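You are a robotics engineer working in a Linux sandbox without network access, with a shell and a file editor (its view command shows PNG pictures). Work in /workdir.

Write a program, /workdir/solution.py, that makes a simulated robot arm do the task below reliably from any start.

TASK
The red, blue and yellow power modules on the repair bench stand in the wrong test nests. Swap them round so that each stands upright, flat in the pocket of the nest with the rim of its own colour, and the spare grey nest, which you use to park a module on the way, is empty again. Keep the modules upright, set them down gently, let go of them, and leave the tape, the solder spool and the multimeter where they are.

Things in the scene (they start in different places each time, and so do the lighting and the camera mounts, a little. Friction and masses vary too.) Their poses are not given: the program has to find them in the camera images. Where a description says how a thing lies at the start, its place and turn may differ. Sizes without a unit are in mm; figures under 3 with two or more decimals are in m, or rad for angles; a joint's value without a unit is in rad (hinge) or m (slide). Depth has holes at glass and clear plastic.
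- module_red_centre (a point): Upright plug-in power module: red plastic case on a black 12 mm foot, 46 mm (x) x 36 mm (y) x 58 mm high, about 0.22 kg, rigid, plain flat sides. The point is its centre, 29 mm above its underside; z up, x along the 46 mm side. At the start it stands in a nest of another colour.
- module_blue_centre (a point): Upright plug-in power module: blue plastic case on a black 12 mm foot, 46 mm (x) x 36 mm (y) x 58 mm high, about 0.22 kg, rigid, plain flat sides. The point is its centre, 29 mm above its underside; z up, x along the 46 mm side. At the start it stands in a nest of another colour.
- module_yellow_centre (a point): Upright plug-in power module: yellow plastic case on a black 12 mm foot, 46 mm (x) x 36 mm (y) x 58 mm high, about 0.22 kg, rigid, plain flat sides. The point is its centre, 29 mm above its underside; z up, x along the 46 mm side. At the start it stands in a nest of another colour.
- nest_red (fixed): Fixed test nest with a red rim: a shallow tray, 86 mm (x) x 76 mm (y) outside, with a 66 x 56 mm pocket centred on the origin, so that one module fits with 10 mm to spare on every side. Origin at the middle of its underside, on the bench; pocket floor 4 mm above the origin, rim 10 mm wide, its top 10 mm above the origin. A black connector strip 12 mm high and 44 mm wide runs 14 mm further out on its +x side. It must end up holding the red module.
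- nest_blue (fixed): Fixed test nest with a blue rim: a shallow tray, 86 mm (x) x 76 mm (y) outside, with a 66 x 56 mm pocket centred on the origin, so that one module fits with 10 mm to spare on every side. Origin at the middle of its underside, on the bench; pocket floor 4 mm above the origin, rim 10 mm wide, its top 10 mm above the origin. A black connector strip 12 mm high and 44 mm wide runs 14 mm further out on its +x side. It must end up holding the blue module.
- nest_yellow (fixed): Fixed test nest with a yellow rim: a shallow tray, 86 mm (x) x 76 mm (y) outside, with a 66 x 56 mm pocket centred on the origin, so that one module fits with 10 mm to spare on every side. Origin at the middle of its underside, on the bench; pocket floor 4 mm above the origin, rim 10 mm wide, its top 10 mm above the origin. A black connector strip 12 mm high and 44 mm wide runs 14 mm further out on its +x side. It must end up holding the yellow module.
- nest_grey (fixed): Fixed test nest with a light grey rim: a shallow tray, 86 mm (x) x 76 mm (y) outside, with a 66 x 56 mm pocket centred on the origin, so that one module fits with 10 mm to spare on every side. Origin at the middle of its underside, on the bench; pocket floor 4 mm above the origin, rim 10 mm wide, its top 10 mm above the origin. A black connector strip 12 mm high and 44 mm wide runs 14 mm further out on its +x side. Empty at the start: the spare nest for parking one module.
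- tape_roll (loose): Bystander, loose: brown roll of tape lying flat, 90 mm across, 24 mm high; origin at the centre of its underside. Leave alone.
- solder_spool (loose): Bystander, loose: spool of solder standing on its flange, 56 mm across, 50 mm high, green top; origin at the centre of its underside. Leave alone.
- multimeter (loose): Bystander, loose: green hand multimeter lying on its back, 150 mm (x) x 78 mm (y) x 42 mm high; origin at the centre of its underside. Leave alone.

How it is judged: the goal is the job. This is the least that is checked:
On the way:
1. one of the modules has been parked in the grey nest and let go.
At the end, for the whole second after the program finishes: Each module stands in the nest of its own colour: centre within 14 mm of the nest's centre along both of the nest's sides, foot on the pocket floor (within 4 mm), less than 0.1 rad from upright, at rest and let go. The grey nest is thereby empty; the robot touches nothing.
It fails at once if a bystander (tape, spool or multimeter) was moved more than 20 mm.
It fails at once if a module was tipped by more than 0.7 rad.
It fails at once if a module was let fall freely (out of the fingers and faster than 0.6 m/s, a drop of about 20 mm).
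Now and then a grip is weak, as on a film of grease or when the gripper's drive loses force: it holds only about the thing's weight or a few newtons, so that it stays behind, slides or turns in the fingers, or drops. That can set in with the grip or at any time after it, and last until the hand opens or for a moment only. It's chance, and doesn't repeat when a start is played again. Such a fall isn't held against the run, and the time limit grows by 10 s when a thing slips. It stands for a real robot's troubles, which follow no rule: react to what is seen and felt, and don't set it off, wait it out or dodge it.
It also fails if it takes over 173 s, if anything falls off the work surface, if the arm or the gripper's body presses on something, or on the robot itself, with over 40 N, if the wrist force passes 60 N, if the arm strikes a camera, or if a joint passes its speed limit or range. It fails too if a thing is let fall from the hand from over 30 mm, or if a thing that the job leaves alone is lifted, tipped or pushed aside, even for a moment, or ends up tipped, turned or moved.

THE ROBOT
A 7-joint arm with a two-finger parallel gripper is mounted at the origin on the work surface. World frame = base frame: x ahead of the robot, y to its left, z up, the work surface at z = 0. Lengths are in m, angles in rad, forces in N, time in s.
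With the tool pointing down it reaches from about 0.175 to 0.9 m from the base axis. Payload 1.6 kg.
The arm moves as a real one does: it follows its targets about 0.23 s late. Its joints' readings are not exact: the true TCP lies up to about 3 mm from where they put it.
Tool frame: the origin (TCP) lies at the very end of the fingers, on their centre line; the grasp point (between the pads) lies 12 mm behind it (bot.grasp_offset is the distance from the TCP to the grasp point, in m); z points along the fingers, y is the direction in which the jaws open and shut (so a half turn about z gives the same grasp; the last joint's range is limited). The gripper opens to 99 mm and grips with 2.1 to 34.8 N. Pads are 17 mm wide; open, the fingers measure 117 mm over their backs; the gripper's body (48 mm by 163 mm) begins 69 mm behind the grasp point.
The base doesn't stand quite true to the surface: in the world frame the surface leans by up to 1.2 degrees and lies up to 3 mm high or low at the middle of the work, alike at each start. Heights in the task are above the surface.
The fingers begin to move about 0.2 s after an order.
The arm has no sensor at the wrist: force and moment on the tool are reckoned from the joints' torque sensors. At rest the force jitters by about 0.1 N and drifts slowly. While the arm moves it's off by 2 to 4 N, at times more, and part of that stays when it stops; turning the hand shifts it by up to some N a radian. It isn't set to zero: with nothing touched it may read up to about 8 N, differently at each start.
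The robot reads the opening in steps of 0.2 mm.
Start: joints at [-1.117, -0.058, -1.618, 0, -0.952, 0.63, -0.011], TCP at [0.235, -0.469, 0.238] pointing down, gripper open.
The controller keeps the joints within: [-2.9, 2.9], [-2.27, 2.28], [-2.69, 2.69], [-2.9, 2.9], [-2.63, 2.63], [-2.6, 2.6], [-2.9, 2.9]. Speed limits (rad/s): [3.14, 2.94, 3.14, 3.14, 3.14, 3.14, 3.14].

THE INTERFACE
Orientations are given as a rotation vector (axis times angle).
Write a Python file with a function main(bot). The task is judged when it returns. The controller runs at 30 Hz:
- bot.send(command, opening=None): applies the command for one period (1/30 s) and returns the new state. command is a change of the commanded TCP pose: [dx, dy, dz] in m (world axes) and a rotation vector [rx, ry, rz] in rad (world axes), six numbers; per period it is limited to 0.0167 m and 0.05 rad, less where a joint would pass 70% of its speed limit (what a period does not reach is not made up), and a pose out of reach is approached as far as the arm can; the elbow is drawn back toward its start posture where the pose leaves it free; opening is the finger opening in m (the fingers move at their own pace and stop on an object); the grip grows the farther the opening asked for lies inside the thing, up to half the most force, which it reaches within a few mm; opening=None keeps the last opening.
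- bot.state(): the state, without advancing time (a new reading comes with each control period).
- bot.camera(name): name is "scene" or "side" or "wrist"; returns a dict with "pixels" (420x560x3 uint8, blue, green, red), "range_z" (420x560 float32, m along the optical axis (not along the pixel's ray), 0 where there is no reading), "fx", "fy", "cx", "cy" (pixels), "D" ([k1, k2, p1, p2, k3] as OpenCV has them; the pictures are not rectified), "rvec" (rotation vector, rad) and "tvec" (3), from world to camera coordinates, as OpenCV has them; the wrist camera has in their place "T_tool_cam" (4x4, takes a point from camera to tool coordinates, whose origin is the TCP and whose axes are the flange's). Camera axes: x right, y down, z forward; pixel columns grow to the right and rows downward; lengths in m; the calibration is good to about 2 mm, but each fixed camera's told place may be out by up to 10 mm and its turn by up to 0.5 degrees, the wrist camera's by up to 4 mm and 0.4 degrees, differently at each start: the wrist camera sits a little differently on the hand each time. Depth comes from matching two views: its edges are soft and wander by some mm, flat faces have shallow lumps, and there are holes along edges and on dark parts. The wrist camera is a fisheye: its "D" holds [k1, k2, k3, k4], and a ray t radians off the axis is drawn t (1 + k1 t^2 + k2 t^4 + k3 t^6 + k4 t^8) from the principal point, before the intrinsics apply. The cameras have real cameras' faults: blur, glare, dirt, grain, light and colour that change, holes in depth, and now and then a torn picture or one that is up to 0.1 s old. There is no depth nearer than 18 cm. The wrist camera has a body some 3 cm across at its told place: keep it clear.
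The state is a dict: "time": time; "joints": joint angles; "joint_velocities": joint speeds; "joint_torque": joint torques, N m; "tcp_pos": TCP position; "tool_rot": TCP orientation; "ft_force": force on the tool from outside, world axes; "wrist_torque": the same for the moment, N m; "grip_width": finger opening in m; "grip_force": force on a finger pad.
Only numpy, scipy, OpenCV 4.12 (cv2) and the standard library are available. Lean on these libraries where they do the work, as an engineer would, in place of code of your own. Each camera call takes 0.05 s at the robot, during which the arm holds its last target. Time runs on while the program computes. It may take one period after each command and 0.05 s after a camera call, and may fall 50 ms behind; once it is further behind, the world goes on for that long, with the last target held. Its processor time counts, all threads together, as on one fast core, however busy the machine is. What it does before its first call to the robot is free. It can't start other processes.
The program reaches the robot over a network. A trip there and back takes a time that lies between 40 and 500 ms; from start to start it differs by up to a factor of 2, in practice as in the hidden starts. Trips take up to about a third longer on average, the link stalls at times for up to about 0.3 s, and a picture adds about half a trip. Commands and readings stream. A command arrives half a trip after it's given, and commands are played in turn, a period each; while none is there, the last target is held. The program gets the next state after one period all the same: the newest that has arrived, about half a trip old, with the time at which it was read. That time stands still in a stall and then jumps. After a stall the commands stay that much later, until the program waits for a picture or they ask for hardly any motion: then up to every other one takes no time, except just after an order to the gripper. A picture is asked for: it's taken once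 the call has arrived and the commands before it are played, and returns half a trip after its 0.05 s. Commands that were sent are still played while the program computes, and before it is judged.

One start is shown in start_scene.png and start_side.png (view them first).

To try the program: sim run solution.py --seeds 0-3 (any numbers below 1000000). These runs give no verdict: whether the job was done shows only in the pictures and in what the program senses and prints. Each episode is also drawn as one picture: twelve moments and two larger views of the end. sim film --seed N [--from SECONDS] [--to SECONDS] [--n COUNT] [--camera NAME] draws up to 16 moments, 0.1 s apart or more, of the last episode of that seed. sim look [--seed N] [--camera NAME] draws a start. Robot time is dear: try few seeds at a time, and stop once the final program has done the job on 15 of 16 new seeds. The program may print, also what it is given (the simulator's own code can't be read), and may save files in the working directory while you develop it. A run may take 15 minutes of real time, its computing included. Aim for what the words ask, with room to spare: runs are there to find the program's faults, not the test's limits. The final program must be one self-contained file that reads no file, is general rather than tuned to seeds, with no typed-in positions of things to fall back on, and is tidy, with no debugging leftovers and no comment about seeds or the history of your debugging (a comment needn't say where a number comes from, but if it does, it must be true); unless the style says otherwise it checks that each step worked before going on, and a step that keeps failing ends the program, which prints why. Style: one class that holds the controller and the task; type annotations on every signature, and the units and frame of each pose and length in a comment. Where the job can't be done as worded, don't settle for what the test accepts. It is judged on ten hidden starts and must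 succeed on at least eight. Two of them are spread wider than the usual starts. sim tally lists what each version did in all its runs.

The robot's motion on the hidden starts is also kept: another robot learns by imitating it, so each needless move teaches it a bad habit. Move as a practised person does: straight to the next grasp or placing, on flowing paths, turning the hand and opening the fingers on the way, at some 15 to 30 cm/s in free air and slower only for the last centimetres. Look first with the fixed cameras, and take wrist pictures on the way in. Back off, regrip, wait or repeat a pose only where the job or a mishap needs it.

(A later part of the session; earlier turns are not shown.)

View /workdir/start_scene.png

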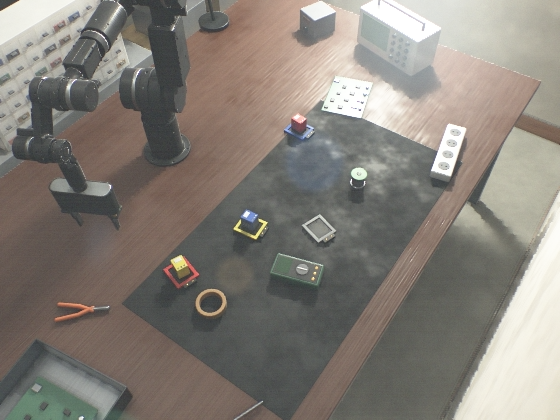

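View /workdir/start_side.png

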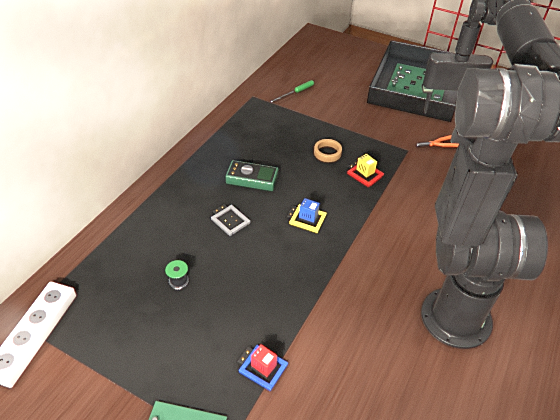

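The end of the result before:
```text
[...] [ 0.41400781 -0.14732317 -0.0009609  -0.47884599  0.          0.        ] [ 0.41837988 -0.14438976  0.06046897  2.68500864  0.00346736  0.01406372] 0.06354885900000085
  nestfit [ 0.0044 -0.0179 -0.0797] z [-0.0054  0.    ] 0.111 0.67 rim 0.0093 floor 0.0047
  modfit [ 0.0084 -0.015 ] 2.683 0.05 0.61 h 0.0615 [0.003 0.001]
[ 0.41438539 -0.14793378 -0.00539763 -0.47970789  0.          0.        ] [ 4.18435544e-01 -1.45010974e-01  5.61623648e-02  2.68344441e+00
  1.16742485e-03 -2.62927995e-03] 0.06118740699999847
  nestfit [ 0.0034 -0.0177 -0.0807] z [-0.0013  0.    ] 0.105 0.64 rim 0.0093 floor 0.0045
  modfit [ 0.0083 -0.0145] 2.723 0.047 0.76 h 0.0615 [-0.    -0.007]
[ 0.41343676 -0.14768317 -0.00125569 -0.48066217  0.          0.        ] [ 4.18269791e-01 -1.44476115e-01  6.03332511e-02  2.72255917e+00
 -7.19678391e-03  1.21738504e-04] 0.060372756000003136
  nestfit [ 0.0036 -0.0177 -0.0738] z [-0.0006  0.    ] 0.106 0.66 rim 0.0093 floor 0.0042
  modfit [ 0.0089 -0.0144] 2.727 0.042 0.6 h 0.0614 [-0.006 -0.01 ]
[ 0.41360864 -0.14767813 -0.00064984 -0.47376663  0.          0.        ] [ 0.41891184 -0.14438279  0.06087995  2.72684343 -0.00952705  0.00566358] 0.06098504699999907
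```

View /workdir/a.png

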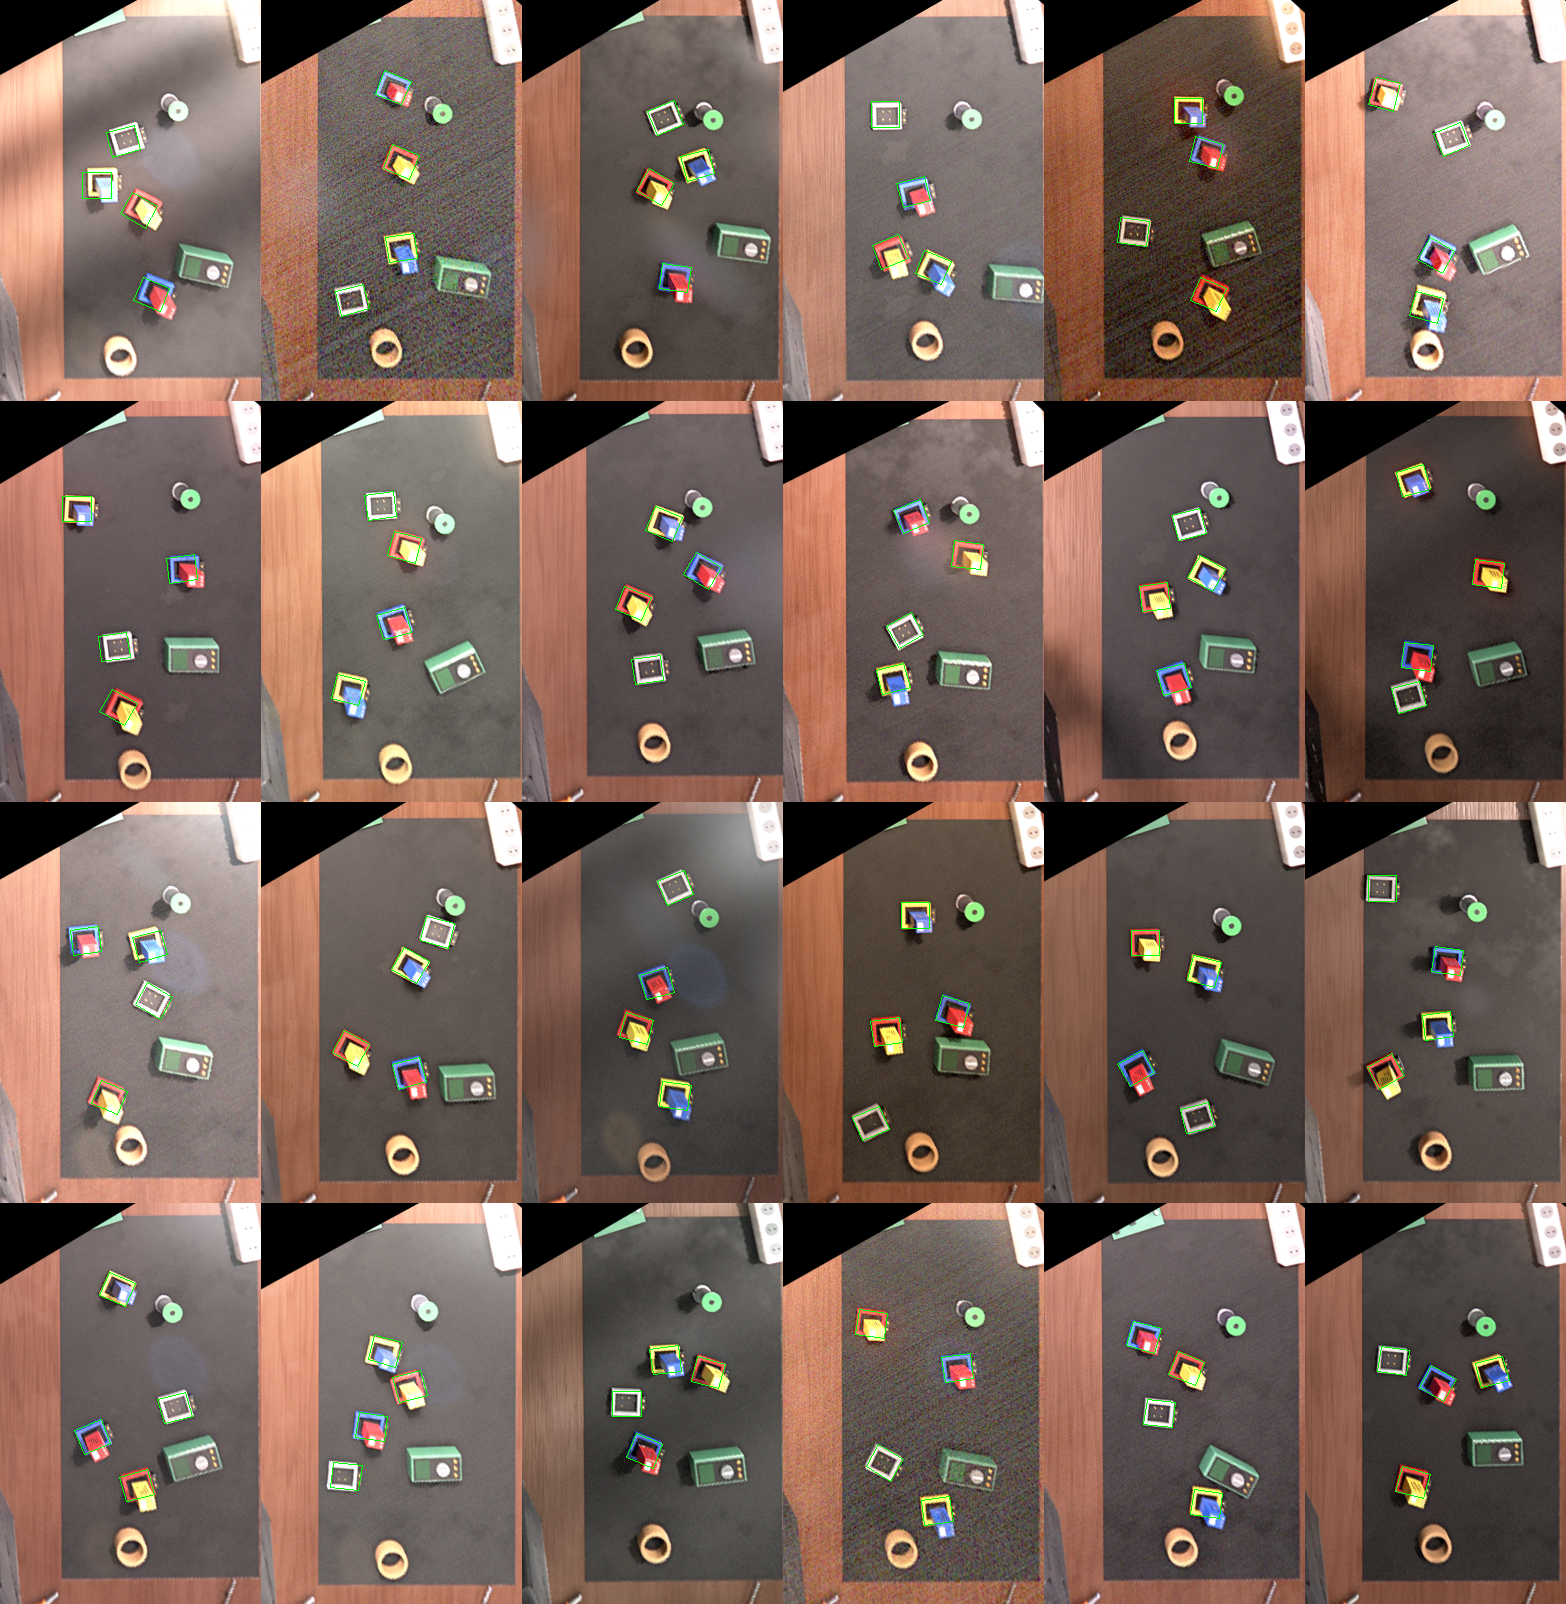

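```bash
cd /workdir; cat > ctl.py <<'E'


PERIOD = 1 / 30
CRUISE = 0.27
TURN_RATE = 1.1
HOVER = 0.13
GRIP_DEPTH = 0.030
OPEN = 0.072
UP = np.array([0,0,1.,0,0,0])

def tool_rotation(pose):
    return Rotation.from_rotvec([pose[4], pose[5], 0]) * Rotation.from_euler("xz", [np.pi, pose[3]])

class ModuleSorter:
    def __init__(self, bot):
        self.bot=bot; self.state=bot.state()
        x=Rotation.from_rotvec(self.state["tool_rot"]).apply([1,0,0])
        self.target=np.array([*self.state["tcp_pos"],np.arctan2(x[1],x[0]),0,0])
        self.opening=None
        self.nests={}; self.where={}
    def step(self, pose):
        turn=(tool_rotation(pose)*tool_rotation(self.target).inv()).as_rotvec()
        self.state=self.bot.send([*(pose-self.target)[:3],*turn],self.opening); self.target=pose.copy()
    def move(self, corners, v0=CRUISE, v1=CRUISE):
        c=[self.target,*corners]; pts=[c[0]]
        t=np.linspace(0,1,20)[:,None]
        for i in range(1,len(c)-1):
            ends=[]
            for j in (i-1,i+1):
                d=c[j]-c[i]; L=max(np.linalg.norm(d[:3]),1e-6)
                ends.append(c[i]+d*min(.8 if j in(0,len(c)-1) else .5,.11/L))
            pts+=list(np.linspace(pts[-1],ends[0],20))+list((1-t)**2*ends[0]+2*t*(1-t)*c[i]+t*t*ends[1])
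        pts=np.array(pts+list(np.linspace(pts[-1],c[-1],40)))
        d=np.diff(pts,axis=0); ds=np.linalg.norm(d[:,:3],axis=1); s=np.cumsum(ds)-ds/2
        v=np.minimum(CRUISE,np.minimum(v0+6*s,v1+6*(ds.sum()-s)))
        T=np.r_[0,np.cumsum(np.maximum(ds/v,np.linalg.norm(d[:,3:],axis=1)/TURN_RATE)+1e-9)]
        tt=np.arange(-3,T[-1]/PERIOD+5)*PERIOD
        path=np.array([np.interp(tt,T,k) for k in pts.T]).T
        w=np.hanning(11)
        for p in ndimage.convolve1d(path,w/w.sum(),axis=0,mode='nearest'): self.step(p)
    def settle(self,tol):
        for _ in range(45):
            if np.linalg.norm(self.state['tcp_pos']-self.target[:3])<tol: break
            self.step(self.target)
    def look(self):
        self.settle(.006)
        c=self.bot.camera('wrist'); s=self.state=self.bot.state()
        Rt=Rotation.from_rotvec(s['tool_rot']).as_matrix();T=c['T_tool_cam']
        return make_view(c,Rt@T[:3,:3],s['tcp_pos']+Rt@T[:3,3])
    def over(self,p,h):
        az=np.arctan2(p[1],p[0])+np.pi
        return np.array([p[0],p[1],p[2]+h,az+wrap(p[3]-az,np.pi),0,0])
    def transfer(self,c,dst):
        src=self.where[c]; print('##',c,src,dst,self.state['time'])
        self.opening=OPEN
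        g=self.over(self.nests[src],HOVER)
        up=self.target.copy(); up[2]=g[2]
        self.move([up,g] if self.target[2]<.1 else [g])
        v=self.look(); self.nests[src]=measure_nest(v,self.nests[src]); m=measure_module(v,self.nests[src][:2],.04)
        g=self.over(m,-GRIP_DEPTH)
        self.move([g+.06*UP,g],v1=.04)
        self.opening=.02
        for _ in range(45):
            self.step(self.target)
            if self.state['grip_force']>10: break
        up=self.target.copy(); g=self.over(self.nests[dst],HOVER); up[2]=g[2]
        self.move([up,g],v0=.05)
        v=self.look(); n=measure_nest(v,self.nests[dst])
        if self.state['grip_width']<.03: print('LOST'); self.bot.camera('side');self.bot.camera('scene'); return False
        if dst==SPARE: self.nests[dst]=n
        g=self.over(self.nests[dst],.062-GRIP_DEPTH)
        self.move([g+.06*UP,g+.002*UP],v1=.015)
        f0=self.state['ft_force'][2]
        for _ in range(40):
            self.step(self.target-UP*.0003)
            if self.state['ft_force'][2]-f0>4: break
        print('  contact',self.state['tcp_pos'][2]-g[2],self.target[2]-g[2],self.state['time'])
        self.opening=OPEN
        for _ in range(45):
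            self.step(self.target)
            if self.state['grip_width']>.04: break
        self.where[c]=dst
        return True
    def run(self):
        views=[]
        for n in('side','scene'):
            c=self.bot.camera(n);Rm=Rotation.from_rotvec(c['rvec']).as_matrix().T
            v=make_view(c,Rm,-Rm@c['tvec']);views.append((v,fit_bench(v,BENCH_CENTRE,.45,.008)))
        G=make_grid(BENCH_CENTRE,BENCH_HALF,COARSE_CELL);al=within_reach(G)
        for c,(s,xy) in spot_modules(views).items():
            g=make_grid(xy,.06,COARSE_CELL);r={k:spot_nest(views,k,g,np.linalg.norm(g-xy,axis=2)<.035) for k in COLOURS if k!=c}
            k=max(r,key=lambda k:r[k][0]);self.nests[k]=r[k][1];self.where[c]=k;al&=np.linalg.norm(G-xy,axis=2)>.07
        self.nests[SPARE]=spot_nest(views,SPARE,G,al)[1]
        a='red';b=self.where[a];c=self.where[b]
        for m,d in((a,SPARE),(b,b),(c,c),(a,a)):
            if not self.transfer(m,d): return
        self.move([self.target+.1*UP]);v=self.look();n=measure_nest(v,self.nests[a]);measure_module(v,n[:2],.04)

def main(bot):
    ModuleSorter(bot).run()
E
cat > rec.py <<'E'

_main=main
class _Rec:
    def __init__(s,b): s.b=b; s.log=[]; s.pics=[]; s.grasp_offset=b.grasp_offset; s.cmd=b.state()['tcp_pos'].copy()
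    def state(s): return s.b.state()
    def send(s,c,opening=None):
        st=s.b.send(c,opening); s.cmd=s.cmd+np.array(c[:3]); s.log.append((s.cmd,opening,st)); return st
    def camera(s,n):
        c=s.b.camera(n); s.pics.append((n,c,s.b.state())); return c
def main(bot):
    import pickle
    r=_Rec(bot)
    try: _main(r)
    finally:
        tag=abs(hash(tuple(np.round([c for n,c,_ in r.pics if n=='scene'][0]['tvec'],6))))%100000
        print('tag',tag,'end',bot.state()['time']); pickle.dump((r.log,r.pics),open(f'data/r{tag}.pkl','wb'))
E
cat per.py ctl.py rec.py > dev.py; time sim run dev.py --seeds 0-3
```

```text
seed 0: ran (37.04 s, 1.06 s of it while the program computed)
  peaks (forces smoothed over 0.04 s; joint_speed as a share of its limit): {'wrist_N': 30.49, 'joint_speed': 0.34}
  printed:
    ## red blue grey 0.0
      nestfit [ 0.0065 -0.0083 -0.0334] z [ 0.0013 -0.0008] 0.098 0.75 rim 0.0091 floor 0.0033
      modfit [-0.0014  0.    ] 0.132 0.048 0.9 h 0.0614 [-0.006 -0.005]
      nestfit [ 0.0064 -0.0034 -0.0698] z [0.0035 0.0018] 0.097 0.6 rim 0.009 floor 0.0031
      contact 0.0004815317107385586 -0.0037000000000000366 9.75
    ## blue yellow blue 10.2167
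      nestfit [ 0.0069 -0.0069  0.0301] z [0.0021 0.0008] 0.093 0.58 rim 0.0093 floor 0.0039
      modfit [0.0019 0.0003] 2.614 0.049 0.91 h 0.0614 [-0.001 -0.003]
      nestfit [-0.0006 -0.001   0.01  ] z [0.001  0.0013] 0.096 0.59 rim 0.0093 floor 0.003
      contact 0.0010716593814227016 -0.003400000000000035 17.5917
    ## yellow red yellow 18.0167
      nestfit [ 0.0033 -0.0081  0.0393] z [-0.0013 -0.0013] 0.101 0.73 rim 0.0092 floor 0.0043
      modfit [0.006  0.0019] 2.663 0.064 0.43 h 0.0614 [-0.02  -0.013]
      nestfit [0.0013 0.0009 0.0031] z [0.0024 0.0021] 0.099 0.42 rim 0.0091 floor 0.0032
      contact 0.000143950251393056 -0.0037000000000000366 25.5917
    ## red grey red 26.025
      nestfit [ 0.0003 -0.0004  0.0156] z [0.0041 0.0035] 0.097 0.79 rim 0.0092 floor 0.0034
      modfit [-0.0012  0.0002] 2.83 0.05 0.83 h 0.0612 [ 0.006 -0.008]
      nestfit [-0.0003 -0.0012  0.0052] z [-0.001  -0.0013] 0.087 0.59 rim 0.0094 floor 0.0033
      contact 0.0014972378649160158 -0.002800000000000035 33.8917
      nestfit [ 0.0004 -0.0006  0.0042] z [ 0.0001 -0.0013] 0.092 0.77 rim 0.0093 floor 0.0036
      modfit [-0.0012 -0.0005] 2.653 0.046 0.93 h 0.0615 [-0.001  0.003]
    tag 6980 end 35.6583
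seed 1: ran (39.9 s, 0.9 s of it while the program computed)
  peaks (forces smoothed over 0.04 s; joint_speed as a share of its limit): {'wrist_N': 28.23, 'joint_speed': 0.36}
  printed:
    ## red blue grey 0.0
      nestfit [0.0041 0.0019 0.0435] z [ 0.0011 -0.0023] 0.094 0.76 rim 0.009 floor 0.0035
      modfit [-0.0026 -0.0013] 3.008 0.043 0.93 h 0.0613 [-0.006 -0.003]
      nestfit [-0.0005  0.003  -0.0437] z [-0.0013 -0.0035] 0.089 0.58 rim 0.0093 floor 0.0033
      contact 0.001142190645700293 -0.0031000000000000333 10.125
    ## blue yellow blue 10.5583
      nestfit [ 0.0017 -0.0044 -0.0878] z [ 0.0001 -0.0032] 0.099 0.68 rim 0.0092 floor 0.0036
      modfit [-0.0005  0.005 ] 0.119 0.041 0.92 h 0.0613 [-0.007 -0.   ]
      nestfit [-0.0003 -0.0001 -0.0157] z [0.0009 0.0011] 0.091 0.6 rim 0.0091 floor 0.0032
      contact 0.0005703013062883996 -0.0037000000000000366 18.5833
    ## yellow red yellow 19.0167
      nestfit [-0.0009 -0.0039 -0.0675] z [-0.0029 -0.0053] 0.095 0.74 rim 0.0094 floor 0.0039
      modfit [0.0004 0.0006] 0.569 0.046 0.94 h 0.0617 [-0.006 -0.003]
      nestfit [-0.0001  0.0012 -0.0094] z [-0.0001  0.0001] 0.087 0.59 rim 0.0091 floor 0.0034
      contact 0.0002077381433818401 -0.004000000000000038 26.925
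    ## red grey red 27.35
      nestfit [0.0007 0.0005 0.0011] z [-0.0011 -0.0013] 0.091 0.73 rim 0.0093 floor 0.0038
      modfit [-0.0014  0.0025] -0.055 0.043 0.95 h 0.0616 [ 0.    -0.005]
      nestfit [ 0.0008 -0.0003 -0.0046] z [-0.0023 -0.0029] 0.089 0.59 rim 0.0094 floor 0.0033
      contact 0.0015444826388670944 -0.0028000000000000316 36.675
      nestfit [ 0.0009  0.0005 -0.0108] z [-0.0012 -0.0029] 0.093 0.75 rim 0.0094 floor 0.0042
      modfit [-0.0014  0.0008] 0.445 0.044 0.93 h 0.0616 [-0.012 -0.002]
    tag 85034 end 38.5083
seed 2: ran (42.01 s, 0.98 s of it while the program computed)
  peaks (forces smoothed over 0.04 s; joint_speed as a share of its limit): {'wrist_N': 30.72, 'joint_speed': 0.38}
  printed:
    ## red blue grey 0.0
      nestfit [-0.0084 -0.0131  0.0727] z [-0.0005  0.006 ] 0.101 0.68 rim 0.0092 floor 0.0034
      modfit [-0.0013 -0.0014] 2.698 0.045 0.96 h 0.0616 [-0.007 -0.002]
      nestfit [-0.0111 -0.0195  0.0119] z [-0.0028  0.001 ] 0.1 0.59 rim 0.009 floor 0.0033
      contact 0.0004086553262935312 -0.004600000000000045 11.3833
    ## blue yellow blue 11.925
      nestfit [-0.0096 -0.0122  0.0444] z [-0.0014  0.0052] 0.103 0.76 rim 0.0092 floor 0.0042
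      modfit [0.0041 0.0019] 2.879 0.047 0.97 h 0.0616 [-0.004  0.001]
      nestfit [ 0.     -0.0014  0.0059] z [-0.0002 -0.0005] 0.095 0.6 rim 0.0092 floor 0.0032
      contact 0.001123626493400573 -0.00430000000000004 20.625
    ## yellow red yellow 21.1583
      nestfit [-0.0113 -0.0146 -0.009 ] z [-0.0021  0.0018] 0.102 0.75 rim 0.0091 floor 0.0034
      modfit [0.0008 0.0026] 2.648 0.054 0.98 h 0.0616 [-0.008 -0.003]
      nestfit [ 0.0002  0.0002 -0.0074] z [-0.0014 -0.0014] 0.093 0.6 rim 0.0092 floor 0.0031
      contact 0.0018596440649055052 -0.003400000000000035 29.1083
    ## red grey red 29.6333
      nestfit [ 0.      0.0002 -0.0074] z [-0.0028 -0.0028] 0.099 0.74 rim 0.0093 floor 0.0035
      modfit [ 0.     -0.0031] 0.145 0.046 0.92 h 0.0617 [-0.007  0.003]
      nestfit [-0.0002  0.0008 -0.0048] z [-0.003  -0.0021] 0.091 0.57 rim 0.0093 floor 0.0032
      contact 8.237351509007493e-05 -0.0046000000000000416 38.4583
      nestfit [ 0.0006  0.0003 -0.0032] z [-0.0012 -0.0021] 0.099 0.73 rim 0.0092 floor 0.0038
      modfit [-0.0003 -0.0025] 2.735 0.048 0.94 h 0.0615 [-0.004 -0.003]
    tag 47766 end 40.5833
seed 3: ran (44.79 s, 0.95 s of it while the program computed)
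  peaks (forces smoothed over 0.04 s; joint_speed as a share of its limit): {'wrist_N': 34.17, 'joint_speed': 0.29}
  printed:
    ## red blue grey 0.0
      nestfit [ 0.0033 -0.0034 -0.0695] z [ 0.0034 -0.0001] 0.103 0.73 rim 0.009 floor 0.0033
      modfit [ 0.0019 -0.0014] 2.925 0.046 0.96 h 0.0611 [-0.006  0.008]
      nestfit [ 0.0001 -0.0044  0.072 ] z [ 0.0002 -0.0018] 0.1 0.56 rim 0.0092 floor 0.003
      contact 0.0001229657783343996 -0.004900000000000043 11.3917
    ## blue yellow blue 11.925
      nestfit [ 0.0029 -0.0013  0.0162] z [ 0.0028 -0.0033] 0.103 0.76 rim 0.0091 floor 0.0033
      modfit [-0.0012 -0.0007] 0.061 0.044 0.92 h 0.0611 [-0.007 -0.002]
      nestfit [ 0.0002 -0.0014 -0.0019] z [0.0038 0.0034] 0.098 0.59 rim 0.0091 floor 0.0031
      contact 0.0005600609145344562 -0.0046000000000000416 21.75
    ## yellow red yellow 22.2833
      nestfit [ 0.0022 -0.0048 -0.0384] z [ 0.0016 -0.0026] 0.098 0.7 rim 0.0092 floor 0.0038
      modfit [0.0002 0.0033] 0.128 0.049 0.92 h 0.0611 [-0.009 -0.001]
      nestfit [-0.     -0.0006  0.0084] z [0.0027 0.0028] 0.101 0.6 rim 0.0091 floor 0.0031
      contact 0.00026564873703550235 -0.004900000000000043 30.8
    ## red grey red 31.325
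      nestfit [-0.0002  0.0002  0.0006] z [-0.0002  0.0002] 0.094 0.78 rim 0.0092 floor 0.0035
      modfit [-0.0009 -0.0018] 0.454 0.05 0.96 h 0.0614 [0.002 0.001]
      nestfit [-0.0001  0.0006 -0.0076] z [0.0011 0.0016] 0.097 0.59 rim 0.009 floor 0.0031
      contact -0.0003265427644290886 -0.005200000000000045 41.1667
      nestfit [ 0.0007 -0.      0.0001] z [0.0026 0.0016] 0.094 0.78 rim 0.0091 floor 0.0037
      modfit [ 0.0013 -0.0008] 0.102 0.044 0.92 h 0.0611 [-0.006  0.005]
    tag 82012 end 43.35
seed 0 drawn, picture: /workdir/pics/film_29_0.png
seed 1 drawn, picture: /workdir/pics/film_29_1.png
seed 2 drawn, picture: /workdir/pics/film_29_2.png
seed 3 drawn, picture: /workdir/pics/film_29_3.png
4 run

real	0m28.360s
user	0m0.017s
sys	0m0.016s
```

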